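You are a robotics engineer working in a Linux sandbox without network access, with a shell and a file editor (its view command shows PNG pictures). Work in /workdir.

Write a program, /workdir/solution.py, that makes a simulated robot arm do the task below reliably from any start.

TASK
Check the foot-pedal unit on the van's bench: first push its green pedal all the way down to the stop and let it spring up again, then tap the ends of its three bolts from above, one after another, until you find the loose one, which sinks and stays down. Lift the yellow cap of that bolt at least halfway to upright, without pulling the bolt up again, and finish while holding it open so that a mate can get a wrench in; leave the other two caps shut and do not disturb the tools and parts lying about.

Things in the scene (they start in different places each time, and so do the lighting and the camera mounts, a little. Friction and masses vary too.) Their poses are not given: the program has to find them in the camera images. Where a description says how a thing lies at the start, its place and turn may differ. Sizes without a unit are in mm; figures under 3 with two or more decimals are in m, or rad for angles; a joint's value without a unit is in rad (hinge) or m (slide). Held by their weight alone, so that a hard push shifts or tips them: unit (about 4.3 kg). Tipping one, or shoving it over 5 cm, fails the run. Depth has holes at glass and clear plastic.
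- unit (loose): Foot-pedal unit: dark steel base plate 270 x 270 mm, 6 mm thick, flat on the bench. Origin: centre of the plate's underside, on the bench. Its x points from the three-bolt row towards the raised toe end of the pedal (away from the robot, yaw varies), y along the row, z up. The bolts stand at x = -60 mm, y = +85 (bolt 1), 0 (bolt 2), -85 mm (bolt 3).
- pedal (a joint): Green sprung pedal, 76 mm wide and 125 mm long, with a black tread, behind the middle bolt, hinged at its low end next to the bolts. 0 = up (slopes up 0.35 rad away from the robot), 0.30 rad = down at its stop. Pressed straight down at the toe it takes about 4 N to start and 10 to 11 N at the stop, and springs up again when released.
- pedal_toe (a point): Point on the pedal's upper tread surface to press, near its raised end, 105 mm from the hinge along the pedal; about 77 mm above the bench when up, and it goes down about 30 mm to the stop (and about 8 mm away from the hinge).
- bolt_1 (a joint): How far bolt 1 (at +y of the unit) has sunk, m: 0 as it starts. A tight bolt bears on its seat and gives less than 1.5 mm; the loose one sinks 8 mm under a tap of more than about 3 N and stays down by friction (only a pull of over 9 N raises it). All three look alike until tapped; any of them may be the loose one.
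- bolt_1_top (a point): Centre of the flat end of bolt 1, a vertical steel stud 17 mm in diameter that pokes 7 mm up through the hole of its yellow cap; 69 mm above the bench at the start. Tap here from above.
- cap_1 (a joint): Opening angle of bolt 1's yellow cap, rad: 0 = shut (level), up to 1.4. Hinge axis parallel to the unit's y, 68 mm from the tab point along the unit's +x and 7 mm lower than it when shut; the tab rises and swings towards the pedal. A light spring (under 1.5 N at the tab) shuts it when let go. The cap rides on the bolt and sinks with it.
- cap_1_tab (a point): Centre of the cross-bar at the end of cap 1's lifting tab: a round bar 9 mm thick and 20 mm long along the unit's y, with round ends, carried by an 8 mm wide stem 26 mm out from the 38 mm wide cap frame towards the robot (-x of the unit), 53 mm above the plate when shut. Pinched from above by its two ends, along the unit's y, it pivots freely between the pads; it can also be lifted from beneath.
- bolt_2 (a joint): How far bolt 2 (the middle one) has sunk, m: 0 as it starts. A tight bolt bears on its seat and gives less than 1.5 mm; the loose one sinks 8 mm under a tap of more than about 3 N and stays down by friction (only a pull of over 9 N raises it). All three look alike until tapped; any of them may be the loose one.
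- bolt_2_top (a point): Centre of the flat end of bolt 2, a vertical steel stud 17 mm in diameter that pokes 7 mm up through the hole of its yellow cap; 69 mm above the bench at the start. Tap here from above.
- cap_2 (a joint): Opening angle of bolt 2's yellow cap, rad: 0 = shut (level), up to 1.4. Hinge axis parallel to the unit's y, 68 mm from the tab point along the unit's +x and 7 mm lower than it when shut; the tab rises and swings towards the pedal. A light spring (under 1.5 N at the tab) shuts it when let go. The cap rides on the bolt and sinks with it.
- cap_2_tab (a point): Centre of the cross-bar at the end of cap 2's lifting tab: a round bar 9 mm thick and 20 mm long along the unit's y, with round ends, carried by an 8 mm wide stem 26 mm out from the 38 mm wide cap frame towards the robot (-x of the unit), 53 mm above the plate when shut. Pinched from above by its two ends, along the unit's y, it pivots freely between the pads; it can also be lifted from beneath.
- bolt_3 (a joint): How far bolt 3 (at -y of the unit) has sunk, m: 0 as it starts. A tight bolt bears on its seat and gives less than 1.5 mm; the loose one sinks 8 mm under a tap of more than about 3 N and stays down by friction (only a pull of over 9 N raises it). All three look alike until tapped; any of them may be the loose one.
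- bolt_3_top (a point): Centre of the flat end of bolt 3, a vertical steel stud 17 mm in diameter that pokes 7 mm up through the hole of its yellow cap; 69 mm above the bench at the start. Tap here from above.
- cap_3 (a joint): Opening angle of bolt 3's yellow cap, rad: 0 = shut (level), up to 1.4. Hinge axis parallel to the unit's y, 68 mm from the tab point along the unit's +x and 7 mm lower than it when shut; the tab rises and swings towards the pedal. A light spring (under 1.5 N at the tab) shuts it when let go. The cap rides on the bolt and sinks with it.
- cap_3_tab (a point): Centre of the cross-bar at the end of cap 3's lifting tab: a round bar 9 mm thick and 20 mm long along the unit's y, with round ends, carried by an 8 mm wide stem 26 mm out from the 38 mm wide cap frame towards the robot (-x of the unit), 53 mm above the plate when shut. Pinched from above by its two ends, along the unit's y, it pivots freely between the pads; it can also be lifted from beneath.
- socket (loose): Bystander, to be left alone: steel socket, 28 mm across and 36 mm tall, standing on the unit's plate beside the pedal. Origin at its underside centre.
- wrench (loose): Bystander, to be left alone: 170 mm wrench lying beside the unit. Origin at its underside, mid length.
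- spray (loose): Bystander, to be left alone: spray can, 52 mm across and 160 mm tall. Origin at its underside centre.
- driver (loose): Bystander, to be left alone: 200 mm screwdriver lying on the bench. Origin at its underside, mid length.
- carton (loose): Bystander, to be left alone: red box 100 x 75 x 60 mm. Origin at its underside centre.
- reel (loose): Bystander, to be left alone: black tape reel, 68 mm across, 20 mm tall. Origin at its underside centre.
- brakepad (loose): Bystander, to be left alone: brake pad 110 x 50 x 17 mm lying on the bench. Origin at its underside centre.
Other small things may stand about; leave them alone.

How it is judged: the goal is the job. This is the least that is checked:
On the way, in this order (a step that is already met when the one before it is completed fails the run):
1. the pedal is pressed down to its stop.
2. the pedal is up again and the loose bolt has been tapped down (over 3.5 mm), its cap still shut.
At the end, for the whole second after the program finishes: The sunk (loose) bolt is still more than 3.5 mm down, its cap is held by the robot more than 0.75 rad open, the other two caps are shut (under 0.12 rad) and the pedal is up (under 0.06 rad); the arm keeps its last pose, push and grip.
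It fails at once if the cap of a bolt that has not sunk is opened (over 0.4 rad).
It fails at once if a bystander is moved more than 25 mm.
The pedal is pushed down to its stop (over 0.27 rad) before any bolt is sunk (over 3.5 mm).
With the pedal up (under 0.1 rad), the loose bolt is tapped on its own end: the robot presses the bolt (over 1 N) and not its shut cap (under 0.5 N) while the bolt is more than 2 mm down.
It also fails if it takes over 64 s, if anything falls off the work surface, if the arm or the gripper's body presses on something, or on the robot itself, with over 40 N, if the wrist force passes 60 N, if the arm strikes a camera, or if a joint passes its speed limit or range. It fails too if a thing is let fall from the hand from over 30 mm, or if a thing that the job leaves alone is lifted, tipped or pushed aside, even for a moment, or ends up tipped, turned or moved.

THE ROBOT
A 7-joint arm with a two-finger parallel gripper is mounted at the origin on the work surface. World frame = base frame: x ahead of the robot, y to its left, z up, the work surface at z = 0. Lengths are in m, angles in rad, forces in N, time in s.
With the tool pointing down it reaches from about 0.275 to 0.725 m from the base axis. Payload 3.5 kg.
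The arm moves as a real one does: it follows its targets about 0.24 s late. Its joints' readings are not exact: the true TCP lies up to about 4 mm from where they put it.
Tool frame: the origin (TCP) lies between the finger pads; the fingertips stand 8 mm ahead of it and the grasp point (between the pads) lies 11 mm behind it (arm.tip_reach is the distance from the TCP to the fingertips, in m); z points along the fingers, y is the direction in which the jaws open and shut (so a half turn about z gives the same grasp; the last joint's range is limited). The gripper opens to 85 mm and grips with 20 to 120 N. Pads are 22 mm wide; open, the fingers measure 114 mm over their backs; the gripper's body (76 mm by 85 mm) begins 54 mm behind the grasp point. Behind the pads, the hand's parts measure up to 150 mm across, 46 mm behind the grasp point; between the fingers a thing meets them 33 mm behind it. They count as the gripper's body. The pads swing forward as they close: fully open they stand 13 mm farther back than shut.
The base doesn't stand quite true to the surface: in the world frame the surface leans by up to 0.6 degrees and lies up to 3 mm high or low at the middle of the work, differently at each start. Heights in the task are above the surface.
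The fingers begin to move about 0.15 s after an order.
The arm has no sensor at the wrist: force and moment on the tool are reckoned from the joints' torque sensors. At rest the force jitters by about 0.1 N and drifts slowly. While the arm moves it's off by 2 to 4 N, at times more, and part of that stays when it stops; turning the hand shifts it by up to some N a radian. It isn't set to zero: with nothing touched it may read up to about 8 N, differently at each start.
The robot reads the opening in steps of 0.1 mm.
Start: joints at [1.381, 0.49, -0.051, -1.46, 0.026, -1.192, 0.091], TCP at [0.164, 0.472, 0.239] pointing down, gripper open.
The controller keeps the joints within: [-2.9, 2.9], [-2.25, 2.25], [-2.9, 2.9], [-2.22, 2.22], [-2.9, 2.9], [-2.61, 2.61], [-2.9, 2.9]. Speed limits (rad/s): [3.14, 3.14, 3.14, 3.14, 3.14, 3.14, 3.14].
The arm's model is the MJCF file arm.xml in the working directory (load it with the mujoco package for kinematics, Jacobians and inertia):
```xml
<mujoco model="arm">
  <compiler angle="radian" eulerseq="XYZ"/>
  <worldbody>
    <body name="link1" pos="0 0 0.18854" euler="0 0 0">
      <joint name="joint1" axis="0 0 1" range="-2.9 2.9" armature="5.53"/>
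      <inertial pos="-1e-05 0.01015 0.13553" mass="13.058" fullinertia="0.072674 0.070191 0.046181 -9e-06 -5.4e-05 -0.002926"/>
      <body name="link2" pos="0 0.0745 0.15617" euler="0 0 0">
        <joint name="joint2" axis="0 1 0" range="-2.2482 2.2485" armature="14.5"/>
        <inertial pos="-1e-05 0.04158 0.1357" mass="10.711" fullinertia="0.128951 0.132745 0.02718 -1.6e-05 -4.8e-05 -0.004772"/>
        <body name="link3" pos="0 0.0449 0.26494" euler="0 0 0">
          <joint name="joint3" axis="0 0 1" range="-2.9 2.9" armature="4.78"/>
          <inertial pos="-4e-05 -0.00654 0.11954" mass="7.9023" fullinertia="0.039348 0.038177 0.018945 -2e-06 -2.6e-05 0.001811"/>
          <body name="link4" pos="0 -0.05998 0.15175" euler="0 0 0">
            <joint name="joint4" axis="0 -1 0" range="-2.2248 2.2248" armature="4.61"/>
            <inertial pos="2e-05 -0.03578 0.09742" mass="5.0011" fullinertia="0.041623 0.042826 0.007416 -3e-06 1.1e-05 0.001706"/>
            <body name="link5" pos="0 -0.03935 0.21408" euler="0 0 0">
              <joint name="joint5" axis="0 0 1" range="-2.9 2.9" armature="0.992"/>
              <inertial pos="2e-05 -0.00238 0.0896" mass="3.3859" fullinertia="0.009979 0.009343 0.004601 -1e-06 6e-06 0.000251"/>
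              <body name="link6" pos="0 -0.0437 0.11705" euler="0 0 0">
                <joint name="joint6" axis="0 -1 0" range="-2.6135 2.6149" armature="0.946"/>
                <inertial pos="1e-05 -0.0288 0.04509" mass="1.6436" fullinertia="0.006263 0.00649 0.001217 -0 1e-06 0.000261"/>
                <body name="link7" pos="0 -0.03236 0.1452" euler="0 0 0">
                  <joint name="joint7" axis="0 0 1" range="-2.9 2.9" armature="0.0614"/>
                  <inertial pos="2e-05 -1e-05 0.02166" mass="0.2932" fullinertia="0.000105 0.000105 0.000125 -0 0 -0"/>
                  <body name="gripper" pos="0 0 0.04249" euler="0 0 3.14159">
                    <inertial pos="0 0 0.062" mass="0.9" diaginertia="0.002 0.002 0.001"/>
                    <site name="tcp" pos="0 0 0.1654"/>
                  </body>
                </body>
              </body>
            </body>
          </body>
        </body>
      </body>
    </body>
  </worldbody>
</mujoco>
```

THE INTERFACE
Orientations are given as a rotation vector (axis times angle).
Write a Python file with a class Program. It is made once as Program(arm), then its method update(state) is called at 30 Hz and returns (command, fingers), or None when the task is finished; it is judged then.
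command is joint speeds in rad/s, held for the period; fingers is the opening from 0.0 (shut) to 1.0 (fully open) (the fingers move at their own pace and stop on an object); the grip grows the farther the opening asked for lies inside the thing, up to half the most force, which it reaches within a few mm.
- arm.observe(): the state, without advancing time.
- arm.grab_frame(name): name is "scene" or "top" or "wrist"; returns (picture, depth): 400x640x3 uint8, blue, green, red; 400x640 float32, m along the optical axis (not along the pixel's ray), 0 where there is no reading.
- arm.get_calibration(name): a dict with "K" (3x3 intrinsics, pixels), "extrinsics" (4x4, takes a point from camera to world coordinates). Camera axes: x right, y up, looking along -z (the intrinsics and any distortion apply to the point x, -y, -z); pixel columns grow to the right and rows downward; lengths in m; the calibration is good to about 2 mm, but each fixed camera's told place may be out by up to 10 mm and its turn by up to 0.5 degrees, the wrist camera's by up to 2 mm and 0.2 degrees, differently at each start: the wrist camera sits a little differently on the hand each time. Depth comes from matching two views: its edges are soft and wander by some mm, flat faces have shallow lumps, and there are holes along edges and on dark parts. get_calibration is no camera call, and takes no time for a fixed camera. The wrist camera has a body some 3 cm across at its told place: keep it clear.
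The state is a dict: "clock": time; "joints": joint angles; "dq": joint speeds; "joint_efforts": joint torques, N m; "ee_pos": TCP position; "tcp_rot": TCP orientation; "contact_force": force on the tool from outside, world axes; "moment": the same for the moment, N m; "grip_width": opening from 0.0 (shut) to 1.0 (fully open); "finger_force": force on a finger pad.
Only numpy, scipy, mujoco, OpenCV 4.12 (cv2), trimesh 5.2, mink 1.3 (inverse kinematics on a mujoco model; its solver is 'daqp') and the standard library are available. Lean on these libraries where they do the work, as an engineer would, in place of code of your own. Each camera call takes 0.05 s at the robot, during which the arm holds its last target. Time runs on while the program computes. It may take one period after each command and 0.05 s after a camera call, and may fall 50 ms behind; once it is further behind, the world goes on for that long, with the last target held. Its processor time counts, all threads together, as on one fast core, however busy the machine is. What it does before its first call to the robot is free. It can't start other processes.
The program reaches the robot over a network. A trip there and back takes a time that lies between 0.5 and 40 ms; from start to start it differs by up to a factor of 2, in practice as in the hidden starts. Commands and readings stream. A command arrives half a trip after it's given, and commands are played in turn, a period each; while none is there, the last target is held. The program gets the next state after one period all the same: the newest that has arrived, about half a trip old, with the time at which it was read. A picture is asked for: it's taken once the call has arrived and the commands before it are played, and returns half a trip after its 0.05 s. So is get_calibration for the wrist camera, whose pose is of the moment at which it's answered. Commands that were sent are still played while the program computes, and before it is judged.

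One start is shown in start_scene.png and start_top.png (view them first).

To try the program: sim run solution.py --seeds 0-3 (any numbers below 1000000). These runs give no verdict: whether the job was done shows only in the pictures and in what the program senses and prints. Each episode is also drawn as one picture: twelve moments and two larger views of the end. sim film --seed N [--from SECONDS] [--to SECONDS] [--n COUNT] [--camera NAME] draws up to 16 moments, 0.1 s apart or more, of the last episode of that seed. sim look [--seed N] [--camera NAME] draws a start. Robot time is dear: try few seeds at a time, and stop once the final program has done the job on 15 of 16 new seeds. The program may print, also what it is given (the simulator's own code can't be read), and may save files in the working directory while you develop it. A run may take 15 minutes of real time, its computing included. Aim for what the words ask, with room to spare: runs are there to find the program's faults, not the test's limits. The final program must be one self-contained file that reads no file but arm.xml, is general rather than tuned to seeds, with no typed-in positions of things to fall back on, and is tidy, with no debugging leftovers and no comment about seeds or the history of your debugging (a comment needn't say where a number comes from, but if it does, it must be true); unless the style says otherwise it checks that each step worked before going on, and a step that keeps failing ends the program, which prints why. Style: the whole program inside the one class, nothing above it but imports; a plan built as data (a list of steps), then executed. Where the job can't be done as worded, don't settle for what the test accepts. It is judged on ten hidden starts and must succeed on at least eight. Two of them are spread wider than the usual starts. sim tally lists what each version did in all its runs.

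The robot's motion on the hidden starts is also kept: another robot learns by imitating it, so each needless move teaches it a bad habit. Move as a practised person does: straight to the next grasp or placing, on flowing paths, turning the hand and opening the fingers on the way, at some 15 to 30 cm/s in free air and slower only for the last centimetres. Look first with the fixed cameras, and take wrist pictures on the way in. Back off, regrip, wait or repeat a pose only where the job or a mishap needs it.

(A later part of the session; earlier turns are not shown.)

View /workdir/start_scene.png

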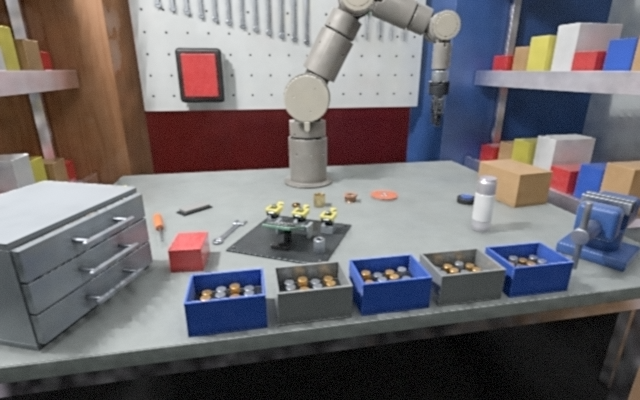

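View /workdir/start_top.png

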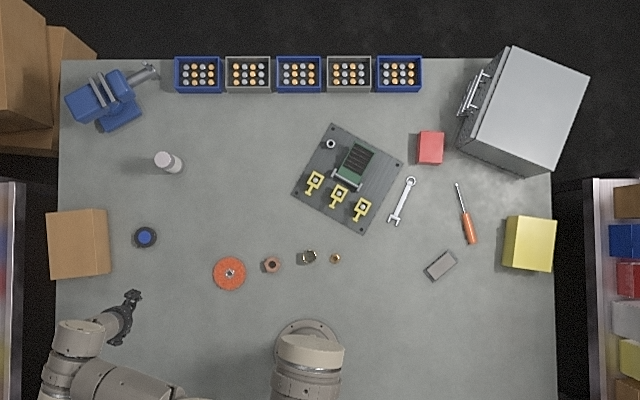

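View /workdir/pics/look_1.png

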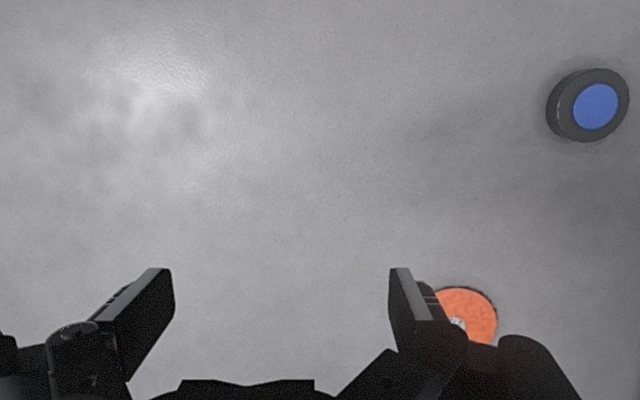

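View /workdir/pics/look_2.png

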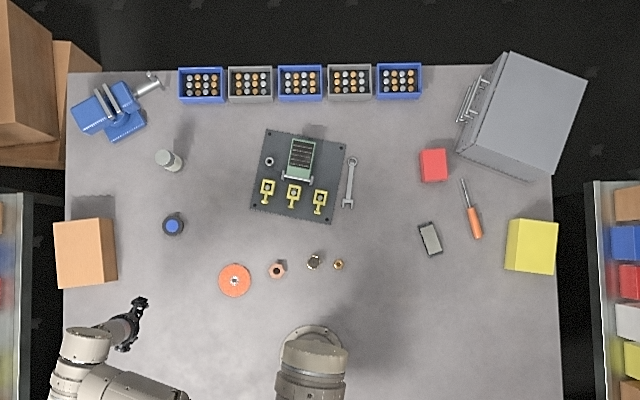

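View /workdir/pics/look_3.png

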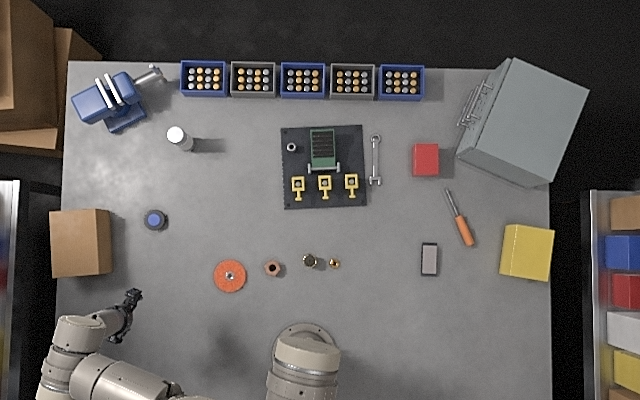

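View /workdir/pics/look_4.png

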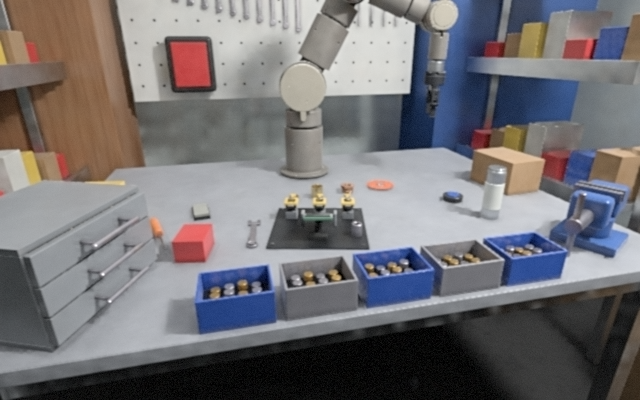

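```bash
mkdir -p /workdir/dev && cd /workdir && cat > dev/probe0.py <<'E'
import numpy as np, pickle, time
class Program:
    def __init__(s, arm):
        s.arm=arm
        d={'state':arm.observe()}
        for n in ('top','scene','wrist'):
            d[n]=(arm.grab_frame(n),arm.get_calibration(n))
        print(d['state'], arm.tip_reach, [a for a in dir(arm) if not a.startswith('_')])
        for n in ('top','scene','wrist'): print(n,d[n][1])
        pickle.dump(d,open('dev/p0_%d.pkl'%int(time.time()*1000),'wb'))
    def update(s,st): return None
E
sim run dev/probe0.py --seeds 0-3; ls dev
```

```text
seed 0: ran (1.46 s)
  peaks (forces smoothed over 0.04 s; joint_speed as a share of its limit): {'wrist_N': 0.17, 'joint_speed': 0.0}
  printed:
    {'clock': 0.0, 'joints': array([ 1.38138428,  0.49775345, -0.04882724, -1.46027224,  0.0267151 ,
           -1.19235385,  0.09115721]), 'dq': array([ 0.00042101,  0.00115941,  0.00056343, -0.00035522,  0.00096048,
            0.00117129, -0.00024555]), 'joint_efforts': array([  0.70181051, -65.88875545,  -7.18797483,  27.13696897,
            -1.57068447,  -0.80291441,  -0.08103117]), 'ee_pos': array([0.16292037, 0.47183773, 0.23510984]), 'tcp_rot': array([ 2.55590864,  1.81939521, -0.01119828]), 'contact_force': array([ 1.83068317,  1.63090847, -2.61135601]), 'moment': array([ 0.20549343, -0.41870411, -0.11831772]), 'finger_force': 0.0, 'grip_width': 0.9994262295081966} 0.008 ['Unreachable', 'get_calibration', 'grab_frame', 'observe', 'tip_reach']
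    top {'K': array([[547.35389265,   0.        , 319.70294032],
           [  0.        , 547.35389265, 199.12360141],
           [  0.        ,   0.        ,   1.        ]]), 'extrinsics': array([[-0.01019946,  0.99746008, -0.07049375,  0.38262911],
           [-0.99993559, -0.01052491, -0.00424683, -0.04889071],
           [-0.00497799,  0.0704459 ,  0.99750318,  1.76898209],
           [ 0.        ,  0.        ,  0.        ,  1.        ]])}
    scene {'K': array([[378.33177824,   0.        , 321.08797551],
           [  0.        , 378.33177824, 201.37667678],
           [  0.        ,   0.        ,   1.        ]]), 'extrinsics': array([[ 0.22693157, -0.36375469,  0.90342935,  1.50156323],
           [ 0.97382277,  0.07228576, -0.21550865, -0.26919727],
           [ 0.0130872 ,  0.92868579,  0.37063652,  0.49238433],
           [ 0.        ,  0.        ,  0.        ,  1.        ]])}
    wrist {'K': array([[363.25547888,   0.        , 327.11596443],
           [  0.        , 363.25547888, 203.84774776],
           [  0.        ,   0.        ,   1.        ]]), 'extrinsics': array([[ 9.44773540e-01,  3.13146445e-01,  9.66553742e-02,
             2.03523716e-01],
           [-3.27723783e-01,  9.03002111e-01,  2.77820641e-01,
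             5.36268776e-01],
           [-2.81460886e-04, -2.94153856e-01,  9.55758039e-01,
             3.68984664e-01],
           [ 0.00000000e+00,  0.00000000e+00,  0.00000000e+00,
             1.00000000e+00]])}
seed 1: ran (1.46 s)
  peaks (forces smoothed over 0.04 s; joint_speed as a share of its limit): {'wrist_N': 0.16, 'joint_speed': 0.0}
  printed:
    {'clock': 0.0, 'joints': array([ 1.3815297 ,  0.49772805, -0.0488626 , -1.46030872,  0.026738  ,
           -1.19227317,  0.09108449]), 'dq': array([0.0006219 , 0.0015852 , 0.00233204, 0.00042257, 0.00140648,
           0.00070019, 0.00020368]), 'joint_efforts': array([ -0.14203589, -64.55344982,  -7.02916996,  28.66096053,
            -2.07954883,   0.6706271 ,  -0.08824157]), 'ee_pos': array([0.16286366, 0.47186683, 0.23511272]), 'tcp_rot': array([ 2.55578796,  1.81965115, -0.01111996]), 'contact_force': array([-0.27864521, -2.90067167, -0.70968662]), 'moment': array([-0.12065726,  0.03478869, -0.12188428]), 'finger_force': 0.0, 'grip_width': 0.9994262295081966} 0.008 ['Unreachable', 'get_calibration', 'grab_frame', 'observe', 'tip_reach']
    top {'K': array([[547.35389265,   0.        , 319.70294032],
           [  0.        , 547.35389265, 199.12360141],
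           [  0.        ,   0.        ,   1.        ]]), 'extrinsics': array([[-0.02005908,  0.997407  , -0.06911513,  0.37465241],
           [-0.999783  , -0.02039931, -0.00422034, -0.02598375],
           [-0.0056193 ,  0.06901547,  0.99759976,  1.78516038],
           [ 0.        ,  0.        ,  0.        ,  1.        ]])}
    scene {'K': array([[378.33177824,   0.        , 321.08797551],
           [  0.        , 378.33177824, 201.37667678],
           [  0.        ,   0.        ,   1.        ]]), 'extrinsics': array([[ 0.24978793, -0.33166478,  0.90972769,  1.50967566],
           [ 0.96826544,  0.07755281, -0.23758702, -0.2864551 ],
           [ 0.00824731,  0.94020425,  0.3405113 ,  0.44060575],
           [ 0.        ,  0.        ,  0.        ,  1.        ]])}
    wrist {'K': array([[363.25547888,   0.        , 327.11596443],
           [  0.        , 363.25547888, 203.84774776],
           [  0.        ,   0.        ,   1.        ]]), 'extrinsics': array([[ 9.44812817e-01,  3.13034704e-01,  9.66334024e-02,
             2.03453935e-01],
           [-3.27610509e-01,  9.03053276e-01,  2.77787932e-01,
             5.36291046e-01],
           [-3.07847554e-04, -2.94115716e-01,  9.55769769e-01,
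             3.69014414e-01],
           [ 0.00000000e+00,  0.00000000e+00,  0.00000000e+00,
             1.00000000e+00]])}
seed 2: ran (1.46 s)
  peaks (forces smoothed over 0.04 s; joint_speed as a share of its limit): {'wrist_N': 0.06, 'joint_speed': 0.0}
  printed:
    {'clock': 0.0, 'joints': array([ 1.38143725,  0.48996592, -0.04890429, -1.4601901 ,  0.02667281,
           -1.1922362 ,  0.09110886]), 'dq': array([ 2.19830643e-03, -2.69041419e-05,  1.26520538e-03,  4.97040119e-04,
            6.84540091e-04,  1.44772358e-04, -1.25735902e-04]), 'joint_efforts': array([-1.14113198e-01, -7.68067147e+01, -7.90888348e+00,  2.78872946e+01,
           -2.35092874e+00, -1.29054136e-01, -1.10907082e-02]), 'ee_pos': array([0.16311978, 0.47272655, 0.2389958 ]), 'tcp_rot': array([-2.55833258e+00, -1.82123262e+00,  2.05238421e-03]), 'contact_force': array([-1.53751844e-01,  1.21538486e-03, -2.59916966e+00]), 'moment': array([ 0.08617754,  0.17844944, -0.00730643]), 'finger_force': 0.0, 'grip_width': 0.9994262295081966} 0.008 ['Unreachable', 'get_calibration', 'grab_frame', 'observe', 'tip_reach']
    top {'K': array([[547.35389265,   0.        , 319.70294032],
           [  0.        , 547.35389265, 199.12360141],
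           [  0.        ,   0.        ,   1.        ]]), 'extrinsics': array([[ 0.01395099,  0.99676203, -0.07918858,  0.37164902],
           [-0.99985528,  0.01467762,  0.00860118, -0.02436508],
           [ 0.00973563,  0.07905712,  0.99682255,  1.79330145],
           [ 0.        ,  0.        ,  0.        ,  1.        ]])}
    scene {'K': array([[378.33177824,   0.        , 321.08797551],
           [  0.        , 378.33177824, 201.37667678],
           [  0.        ,   0.        ,   1.        ]]), 'extrinsics': array([[ 0.21540963, -0.35704031,  0.90891194,  1.51866689],
           [ 0.97644952,  0.09023112, -0.19597111, -0.26035282],
           [-0.01204255,  0.92972069,  0.36806849,  0.47263079],
           [ 0.        ,  0.        ,  0.        ,  1.        ]])}
    wrist {'K': array([[363.25547888,   0.        , 327.11596443],
           [  0.        , 363.25547888, 203.84774776],
           [  0.        ,   0.        ,   1.        ]]), 'extrinsics': array([[ 0.9447545 ,  0.31364559,  0.09521223,  0.20352802],
           [-0.32777582,  0.90524508,  0.27035968,  0.53608573],
           [-0.00139328, -0.28663179,  0.95803981,  0.37345747],
           [ 0.        ,  0.        ,  0.        ,  1.        ]])}
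seed 3: ran (1.46 s)
  peaks (forces smoothed over 0.04 s; joint_speed as a share of its limit): {'wrist_N': 0.16, 'joint_speed': 0.0}
  printed:
    {'clock': 0.0, 'joints': array([ 1.38131594,  0.49777331, -0.048977  , -1.46027912,  0.02675952,
           -1.19227608,  0.09112026]), 'dq': array([ 8.89968814e-04,  2.32131143e-03,  1.36541987e-03, -9.02142539e-04,
            3.31885321e-04, -3.43650624e-04,  4.03363737e-05]), 'joint_efforts': array([ 9.67237608e-01, -6.36885607e+01, -6.71637655e+00,  2.61731658e+01,
           -1.53704183e+00, -4.48779259e-01,  2.17117771e-02]), 'ee_pos': array([0.16301045, 0.4718118 , 0.23510824]), 'tcp_rot': array([ 2.55608319,  1.81917267, -0.01110183]), 'contact_force': array([1.17898441, 0.88719624, 1.85225254]), 'moment': array([ 0.11907905, -0.11841656, -0.02653307]), 'finger_force': 0.0, 'grip_width': 0.9994262295081966} 0.008 ['Unreachable', 'get_calibration', 'grab_frame', 'observe', 'tip_reach']
    top {'K': array([[547.35389265,   0.        , 319.70294032],
           [  0.        , 547.35389265, 199.12360141],
           [  0.        ,   0.        ,   1.        ]]), 'extrinsics': array([[ 0.02359348,  0.99767101, -0.0639993 ,  0.36957475],
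           [-0.99970966,  0.02323149, -0.00639463, -0.03362978],
           [-0.00489294,  0.06413159,  0.99792946,  1.79058828],
           [ 0.        ,  0.        ,  0.        ,  1.        ]])}
    scene {'K': array([[378.33177824,   0.        , 321.08797551],
           [  0.        , 378.33177824, 201.37667678],
           [  0.        ,   0.        ,   1.        ]]), 'extrinsics': array([[ 0.22353938, -0.37032895,  0.90160225,  1.51528561],
           [ 0.97469111,  0.0875111 , -0.20571593, -0.27298472],
           [-0.00271764,  0.92476931,  0.38051852,  0.48169302],
           [ 0.        ,  0.        ,  0.        ,  1.        ]])}
    wrist {'K': array([[363.25547888,   0.        , 327.11596443],
           [  0.        , 363.25547888, 203.84774776],
           [  0.        ,   0.        ,   1.        ]]), 'extrinsics': array([[ 9.44711494e-01,  3.13333857e-01,  9.66544725e-02,
             2.03628106e-01],
           [-3.27902640e-01,  9.02942016e-01,  2.77804923e-01,
             5.36220276e-01],
           [-2.27696175e-04, -2.94138760e-01,  9.55762700e-01,
             3.69000224e-01],
           [ 0.00000000e+00,  0.00000000e+00,  0.00000000e+00,
             1.00000000e+00]])}
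4 run
p0_1799222484671.pkl
p0_1799222484844.pkl
p0_1799222485216.pkl
p0_1799222486335.pkl
probe0.py
```

```bash
cd /workdir && cat > dev/v0.py <<'E'
import numpy as np, pickle, glob, cv2, mujoco
from scipy.spatial.transform import Rotation as R
np.set_printoptions(precision=4,suppress=True)
m=mujoco.MjModel.from_xml_path('arm.xml'); d=mujoco.MjData(m)
rows=[]
for f in sorted(glob.glob('dev/p0_*.pkl')):
    D=pickle.load(open(f,'rb')); st=D['state']
    d.qpos[:]=st['joints']; mujoco.mj_forward(m,d)
    T=np.eye(4);T[:3,:3]=d.site_xmat[0].reshape(3,3);T[:3,3]=d.site_xpos[0]
    print(T[:3,3]-st['ee_pos']); print(T[:3,:3]); print(np.linalg.inv(T)@D['wrist'][1]['extrinsics'])
    (im,dep),c=D['top']; K=c['K'];E=c['extrinsics']
    v,u=np.mgrid[:400,:640]
    P=np.stack([(u-K[0,2])/K[0,0]*dep,-(v-K[1,2])/K[1,1]*dep,-dep],-1)@E[:3,:3].T+E[:3,3]
    z=P[...,2]; zi=cv2.applyColorMap(np.clip((z+.02)/.12*255,0,255).astype(np.uint8),cv2.COLORMAP_JET); zi[dep==0]=0
    rows.append(np.vstack([cv2.resize(a[110:250,240:420],None,fx=2.6,fy=2.6,interpolation=cv2.INTER_CUBIC) for a in (im,zi)]))
cv2.imwrite('dev/o.png',np.hstack(rows))
E
python dev/v0.py
```

View /workdir/dev/o.png

```text
[ 0.  0. -0.]
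[[ 0.3272  0.9449 -0.0033]
 [ 0.9449 -0.3272 -0.0075]
 [-0.0082 -0.0007 -1.    ]]
[[-0.0004  0.9582  0.2863  0.0731]
 [ 1.      0.0005 -0.0003  0.0172]
 [-0.0004  0.2863 -0.9582 -0.1345]
 [ 0.      0.      0.      1.    ]]
[-0. -0. -0.]
[[ 0.3276  0.9448 -0.0033]
 [ 0.9448 -0.3276 -0.0075]
 [-0.0082 -0.0007 -1.    ]]
[[-0.0004  0.9581  0.2863  0.0731]
 [ 1.      0.0005 -0.0003  0.0172]
 [-0.0004  0.2863 -0.9581 -0.1345]
 [ 0.      0.      0.      1.    ]]
[0. 0. 0.]
[[ 0.3273  0.9449 -0.0018]
 [ 0.9449 -0.3273  0.0002]
 [-0.0004 -0.0017 -1.    ]]
[[-0.0005  0.9581  0.2863  0.073 ]
 [ 1.      0.0005 -0.0002  0.0172]
 [-0.0004  0.2863 -0.9581 -0.1345]
 [ 0.      0.      0.      1.    ]]
[0. 0. 0.]
[[ 0.3274  0.9449 -0.0034]
 [ 0.9449 -0.3274 -0.0076]
 [-0.0083 -0.0007 -1.    ]]
[[-0.0003  0.9582  0.2862  0.0731]
 [ 1.      0.0004 -0.0003  0.0172]
 [-0.0004  0.2862 -0.9582 -0.1345]
 [ 0.      0.      0.      1.    ]]
```

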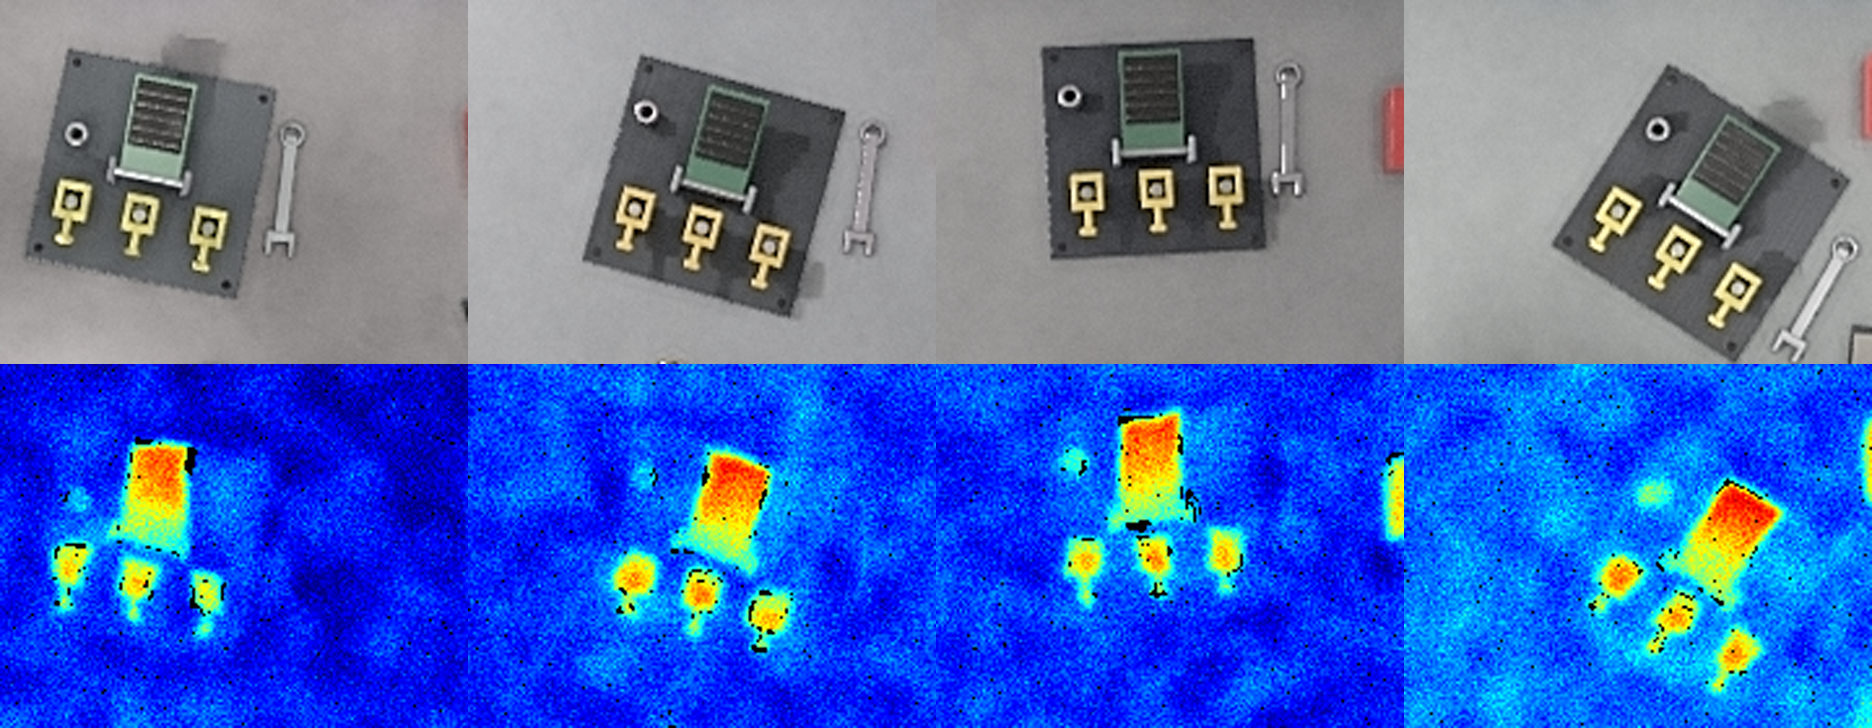

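```bash
cd /workdir && cat > dev/probe1.py <<'E'
import numpy as np, pickle, time, cv2, mujoco, itertools
from scipy.spatial.transform import Rotation as R
DT=1/30
class Program:
    def __init__(s, arm):
        s.arm=arm; s.m=mujoco.MjModel.from_xml_path('arm.xml'); s.d=mujoco.MjData(s.m)
        s.st=arm.observe(); s.q=s.st['joints'].copy(); s.q0=s.q.copy(); s.log=[]; s.pics=[]; s.f=1.0; s.tag=''
        s.g=s.run()
    def fk(s,q):
        s.d.qpos[:]=q; mujoco.mj_kinematics(s.m,s.d); mujoco.mj_comPos(s.m,s.d)
        return s.d.site_xpos[0].copy(), s.d.site_xmat[0].reshape(3,3).copy()
    def ik(s,p,yaw):
        Rt=R.from_euler('z',yaw).as_matrix()@np.diag([1,-1,-1.]); q=s.q.copy()
        for i in range(4):
            x,M=s.fk(q); J=np.zeros((6,7)); mujoco.mj_jacSite(s.m,s.d,J[:3],J[3:],0)
            e=np.r_[p-x,R.from_matrix(Rt@M.T).as_rotvec()]
            q+=J.T@np.linalg.solve(J@J.T+1e-6*np.eye(6),e)
        return q
    def go(s,p,yaw):
        q=s.ik(p,yaw); v=(q-s.q)/DT; s.q=q; s.p=p; s.yaw=yaw; return v
    def move(s,p,yaw,T):
        p0,y0=s.p,s.yaw; n=int(T/DT)
        for i in range(1,n+1):
            t=i/n; a=t**3*(10-15*t+6*t*t); yield s.go(p0+a*(p-p0),y0+a*(yaw-y0))
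    def wait(s,T):
        for i in range(int(T/DT)): yield np.zeros(7)
    def pic(s):
        t0=s.arm.observe(); fr=s.arm.grab_frame('wrist'); t1=s.arm.observe(); c=s.arm.get_calibration('wrist'); t2=s.arm.observe()
        s.pics.append((fr,c,t0,t1,t2,s.tag))
    def run(s):
        im,dep=s.arm.grab_frame('top'); c=s.arm.get_calibration('top'); K=c['K'];E=c['extrinsics']
        s.top=((im,dep),c)
        v,u=np.mgrid[:400,:640]
        ray=np.stack([(u-K[0,2])/K[0,0],-(v-K[1,2])/K[1,1],-np.ones_like(dep)],-1)@E[:3,:3].T
        P=E[:3,3]+ray*((0.06-E[2,3])/ray[...,2:])
        h=cv2.cvtColor(im,cv2.COLOR_BGR2HSV)
        mk=((h[...,0]>17)&(h[...,0]<36)&(h[...,1]>70)&(h[...,2]>110)&(P[...,0]<.72)&(P[...,0]>.3)&(abs(P[...,1])<.35)).astype(np.uint8)
        n,l,stt,_=cv2.connectedComponentsWithStats(mk)
        C=[P[l==i].mean(0) for i in range(1,n) if 40<stt[i,4]<300]
        best=min(itertools.permutations(C,3),key=lambda t:np.linalg.norm(t[0]+t[2]-2*t[1])+abs(np.linalg.norm(t[0]-t[2])-.17)+(t[0][1]<t[2][1]))
        ey=best[0]-best[2]; ey/=np.linalg.norm(ey); ex=np.array([ey[1],-ey[0],0]); yaw=np.arctan2(ex[1],ex[0])
        o=np.mean(best,0)+ex*.068; o[2]=0; s.o=(o,yaw); print(o,yaw)
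        U=lambda x,y,z:o+ex*x+ey*y+np.array([0,0,z])
        s.p,M=s.fk(s.q); s.yaw=np.arctan2(M[1,0],M[0,0]); s.f=0
        s.tag='move'
        for i,v in enumerate(s.move(U(-.03,0,.2),yaw,2.8)):
            yield v
            if i in(55,68): s.pic()
        yield from s.wait(.8); s.pic()
        yield from s.move(U(-.06,0,.12),yaw,1); yield from s.wait(.6); s.pic()
        yield from s.move(U(.085,0,.115),yaw,1.2); yield from s.wait(.6); s.pic()
        s.tag='pedal'; f0=s.st['contact_force'][2]
        for i in range(130):
            yield s.go(s.p+np.array([0,0,-.025*DT]),yaw)
            if s.st['contact_force'][2]-f0>17: break
        s.tag='hold'
        yield from s.wait(1); s.pic()
        s.tag='up'
        yield from s.move(U(.085,0,.115),yaw,1.2); yield from s.wait(.6)
        pickle.dump((s.log,s.pics,s.o,s.top),open('dev/p1_%d.pkl'%int(time.time()*1000),'wb'))
    def update(s,st):
        s.st=st; v=next(s.g,None)
        if v is None: return None
        s.log.append(dict(st,q=s.q.copy(),p=s.p.copy(),tag=s.tag))
        return v,s.f
E
sim run dev/probe1.py --seeds 0-1; ls dev pics
```

```text
seed 0: ran (14.44 s)
  peaks (forces smoothed over 0.04 s; joint_speed as a share of its limit): {'wrist_N': 52.59, 'joint_speed': 0.36}
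  printed:
    [ 0.53153679 -0.15316295  0.        ] -0.5784973124483112
seed 1: stopped at 10.98 s: the force at the wrist passed 60 N (10.98 s)
  peaks (forces smoothed over 0.04 s; joint_speed as a share of its limit): {'wrist_N': 60.04, 'joint_speed': 0.24}
  printed:
    [0.56791568 0.04573538 0.        ] -0.2977554683404431
seed 0 drawn, picture: /workdir/pics/film_6_0.png
seed 1 drawn, picture: /workdir/pics/film_6_1.png
2 run
dev:
o.png
p0_1799222484671.pkl
p0_1799222484844.pkl
p0_1799222485216.pkl
p0_1799222486335.pkl
p1_1799222577025.pkl
probe0.py
probe1.py
v0.py

pics:
film_6_0.png
film_6_1.png
look_1.png
look_2.png
look_3.png
look_4.png
```

```bash
cd /workdir && python -c "import matplotlib" ; cat > dev/plot.py <<'E'
import numpy as np, cv2
def plot(panels,fn,W=1500,H=230):
    out=[]
    cols=[(0,0,220),(0,150,0),(220,0,0),(0,0,0),(200,0,200),(0,170,200),(150,150,0)]
    for name,t,Y in panels:
        Y=np.asarray(Y,float).reshape(len(t),-1); im=np.full((H,W,3),255,np.uint8)
        lo,hi=Y.min(),Y.max()+1e-9
        fx=lambda x:(60+(x-t[0])/(t[-1]-t[0])*(W-70)); fy=lambda y:H-15-(y-lo)/(hi-lo)*(H-30)
        st=10**np.floor(np.log10((hi-lo)/3)); st*= 5 if (hi-lo)/st>20 else 2 if (hi-lo)/st>10 else 1
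        for y in np.arange(np.ceil(lo/st)*st,hi,st):
            cv2.line(im,(60,int(fy(y))),(W,int(fy(y))),(225,225,225)); cv2.putText(im,'%.4g'%round(y,6),(2,int(fy(y))+4),0,.4,(0,0,0))
        for x in np.arange(np.ceil(t[0]),t[-1]):
            cv2.line(im,(int(fx(x)),0),(int(fx(x)),H),(225,225,225)); cv2.putText(im,'%d'%x,(int(fx(x)),H-2),0,.4,(0,0,0))
        for k in range(Y.shape[1]): cv2.polylines(im,[np.c_[fx(t),fy(Y[:,k])].astype(np.int32)],False,cols[k%7],1,cv2.LINE_AA)
        cv2.putText(im,name,(70,12),0,.5,(0,0,0)); out.append(im)
    cv2.imwrite(fn,np.vstack(out))
E
cat > dev/v1.py <<'E'
import numpy as np,pickle,glob,cv2,sys
sys.path.insert(0,'dev'); from plot import plot
L,P,o,top=pickle.load(open(sorted(glob.glob('dev/p1_*'))[0],'rb'))
g=lambda k:np.array([l[k] for l in L]); t=g('clock')
p=g('p'); pd=np.c_[[np.interp(t-.24,t,p[:,k]) for k in range(3)]].T
q=g('q'); qd=np.c_[[np.interp(t-.24,t,q[:,k]) for k in range(7)]].T
plot([('z',t,np.c_[p[:,2],g('ee_pos')[:,2]]*1e3),('err vs delayed',t,np.clip((g('ee_pos')-pd)*1e3,-12,12)),('q err mrad',t,np.clip((g('joints')-qd)*1e3,-15,15)),('F',t,np.clip(g('contact_force'),-20,20)),('dt',t[1:],np.diff(t))],'dev/o.png')
cv2.imwrite('dev/o2.png',np.vstack([np.hstack([P[i+j*3][0][0] for i in range(3)]) for j in range(2)]))
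for x in P: print([y['clock'] for y in x[2:5]])
for l in L:
    if l['tag'] in('pedal','hold'): print('%.2f %.1f %.1f'%(l['clock'],l['p'][2]*1e3,l['ee_pos'][2]*1e3),l['contact_force'].round(1))
E
python dev/v1.py
```

View /workdir/dev/o.png

View /workdir/dev/o2.png

View /workdir/pics/film_6_0.png

```text
[1.9167, 1.9667, 1.975]
[2.4083, 2.4583, 2.4583]
[3.7583, 3.8083, 3.8083]
[5.4083, 5.4667, 5.4667]
[7.2667, 7.3167, 7.3167]
[11.2833, 11.3417, 11.3417]
7.27 114.2 120.4 [ 5.  -6.4 -3.7]
7.35 113.3 120.5 [ 5.1 -6.5 -3.7]
7.38 112.5 120.4 [ 5.1 -6.6 -3.7]
7.42 111.7 120.4 [ 5.1 -6.6 -3.7]
7.45 110.8 120.4 [ 5.3 -6.7 -3.7]
7.48 110.0 120.2 [ 5.4 -6.7 -3.6]
7.52 109.2 120.0 [ 5.6 -6.5 -3.4]
7.55 108.3 119.6 [ 5.4 -6.3 -3.4]
7.58 107.5 119.2 [ 5.8 -6.4 -3.4]
7.62 106.7 118.7 [ 6.1 -6.4 -3.4]
7.65 105.8 118.2 [ 6.3 -6.5 -3.2]
7.68 105.0 117.5 [ 6.4 -6.3 -3.1]
7.72 104.2 116.7 [ 6.6 -6.3 -3.3]
7.75 103.3 115.8 [ 6.8 -6.3 -3.4]
7.78 102.5 114.9 [ 6.9 -5.9 -3.5]
7.82 101.7 114.0 [ 6.9 -6.6 -3.2]
7.85 100.8 113.1 [ 7.1 -6.5 -3. ]
7.88 100.0 112.1 [ 7.1 -6.5 -2.8]
7.92 99.2 111.3 [ 7.4 -6.3 -3. ]
7.95 98.3 110.4 [ 7.1 -6.6 -3. ]
7.98 97.5 109.6 [ 7.1 -6.9 -2.8]
8.02 96.7 108.8 [ 7.2 -6.8 -2.6]
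8.05 95.8 107.9 [ 7.5 -6.6 -2.7]
8.08 95.0 107.1 [ 7.5 -6.5 -2.7]
8.12 94.2 106.3 [ 7.5 -6.6 -2.6]
8.15 93.3 105.4 [ 7.4 -6.6 -2.5]
8.18 92.5 104.6 [ 7.4 -6.8 -2.6]
8.22 91.7 103.7 [ 7.1 -6.8 -2.4]
8.25 90.8 102.9 [ 6.9 -7.2 -2.2]
8.28 90.0 102.0 [ 6.9 -7.  -2.1]
8.32 89.2 101.3 [ 6.7 -7.1 -1.8]
8.35 88.3 100.4 [ 6.7 -7.6 -1.7]
8.38 87.5 99.6 [ 6.5 -7.4 -1.7]
8.42 86.7 98.7 [ 6.3 -7.5 -1.7]
8.45 85.8 97.9 [ 6.5 -7.4 -1.6]
8.48 85.0 97.0 [ 6.9 -7.7 -1.7]
8.52 84.2 96.2 [ 6.8 -7.6 -1.7]
8.55 83.3 95.4 [ 6.8 -7.2 -1.8]
8.58 82.5 94.5 [ 6.8 -7.4 -2. ]
8.62 81.7 93.8 [ 6.7 -7.8 -2.1]
8.65 80.8 92.9 [ 6.6 -7.7 -1.8]
8.68 80.0 92.0 [ 6.5 -7.7 -2.1]
8.72 79.2 91.2 [ 6.6 -7.7 -1.9]
8.75 78.3 90.4 [ 6.8 -7.5 -2.1]
8.78 77.5 89.5 [ 6.8 -7.6 -1.6]
8.82 76.7 88.9 [ 6.7 -7.3  1.5]
8.85 75.8 88.4 [ 6.6 -7.1  2. ]
8.88 75.0 87.8 [ 6.9 -7.3  2.2]
8.92 74.2 87.1 [ 7.7 -8.1  2.8]
8.95 73.3 86.3 [ 7.9 -8.7  3.2]
8.98 72.5 85.6 [ 8.6 -9.3  3.8]
9.02 71.7 84.8 [  8.9 -10.    4. ]
9.05 70.8 84.1 [  8.6 -10.1   4. ]
9.08 70.0 83.3 [  8.3 -10.2   4.3]
9.12 69.2 82.5 [  9.1 -10.7   4.4]
9.15 68.3 81.7 [  9.8 -10.7   4.4]
9.18 67.5 80.9 [  9.7 -10.8   4.9]
9.22 66.7 80.2 [  9.2 -10.6   5.1]
9.25 65.8 79.3 [  9.  -10.6   5.5]
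9.28 65.0 78.6 [  9.3 -10.7   6.2]
9.32 64.2 77.8 [ 10.2 -11.1   6.2]
9.35 63.3 77.0 [ 10.5 -10.9   6.1]
9.38 62.5 76.3 [ 11.1 -11.2   6. ]
9.42 61.7 75.6 [ 10.6 -11.4   6.1]
9.45 60.8 74.8 [ 10.5 -11.5   6.2]
9.48 60.0 74.0 [ 11.5 -12.    5.8]
9.52 59.2 73.2 [ 11.1 -11.9   5.8]
9.55 58.3 72.3 [ 11.3 -12.2   6.2]
9.58 57.5 71.6 [ 11.3 -12.4   6.7]
9.62 56.7 70.8 [ 11.7 -12.7   6.7]
9.65 55.8 70.1 [ 11.1 -12.8   6.9]
9.68 55.0 69.3 [ 11.7 -13.7   7.1]
9.72 54.2 68.5 [ 11.  -13.2   7.2]
9.75 53.3 67.7 [ 12.1 -14.    7.2]
9.78 52.5 66.9 [ 12.4 -14.6   7.4]
9.82 51.7 66.2 [ 12.9 -14.4   7.9]
9.85 50.8 65.4 [ 13.3 -14.6   8.2]
9.88 50.0 64.7 [ 13.2 -15.1   8.3]
9.92 49.2 63.9 [ 12.4 -14.3   9.2]
9.95 48.3 63.1 [ 13.3 -15.5   9.1]
9.98 47.5 62.3 [ 13.6 -16.2   9.1]
10.02 46.7 61.6 [ 13.2 -16.1   9.1]
10.05 45.8 60.8 [ 13.4 -15.8   9.2]
10.08 45.0 60.0 [ 13.9 -15.8   9.3]
10.12 44.2 59.3 [ 14.3 -15.9   9.6]
10.15 43.3 58.5 [ 14.8 -15.9  10. ]
10.18 42.5 57.8 [ 15.1 -16.3   9.8]
10.22 41.7 56.9 [ 14.8 -16.6   9.5]
10.25 40.8 56.1 [ 15.  -16.9   9.8]
10.28 40.8 55.4 [ 15.  -16.2  16.8]
10.32 40.8 55.2 [ 12.  -13.9  22.5]
10.35 40.8 55.2 [ 10.2 -13.3  25.2]
10.38 40.8 54.9 [  8.9 -11.7  33.5]
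10.42 40.8 54.7 [ 7.4 -9.9 36.7]
10.45 40.8 54.7 [ 6.2 -9.  39.3]
10.48 40.8 54.6 [ 5.5 -8.3 42.9]
10.52 40.8 54.5 [ 4.7 -7.7 44.4]
10.55 40.8 54.5 [ 4.1 -7.2 45.9]
10.58 40.8 54.4 [ 3.7 -6.8 47.4]
10.62 40.8 54.4 [ 3.4 -6.6 48.1]
10.65 40.8 54.4 [ 3.2 -6.4 48.7]
10.68 40.8 54.4 [ 3.  -6.3 49.3]
10.72 40.8 54.4 [ 2.8 -6.1 49.7]
10.75 40.8 54.4 [ 2.7 -6.  50. ]
10.78 40.8 54.3 [ 2.6 -6.  50.3]
10.82 40.8 54.3 [ 2.5 -5.9 50.4]
10.85 40.8 54.3 [ 2.5 -5.9 50.6]
10.88 40.8 54.3 [ 2.4 -5.8 50.7]
10.92 40.8 54.3 [ 2.4 -5.8 50.8]
10.95 40.8 54.3 [ 2.4 -5.8 50.8]
10.98 40.8 54.3 [ 2.4 -5.8 50.8]
11.02 40.8 54.4 [ 2.4 -5.8 50.9]
11.05 40.8 54.3 [ 2.4 -5.7 50.9]
11.08 40.8 54.3 [ 2.3 -5.8 50.9]
11.12 40.8 54.3 [ 2.3 -5.8 50.9]
11.15 40.8 54.3 [ 2.3 -5.7 50.9]
11.18 40.8 54.3 [ 2.3 -5.8 50.9]
11.22 40.8 54.3 [ 2.3 -5.7 50.9]
11.25 40.8 54.3 [ 2.3 -5.8 50.9]
Traceback (most recent call last):
  File "<string>", line 1, in <module>
    import matplotlib
ModuleNotFoundError: No module named 'matplotlib'
```

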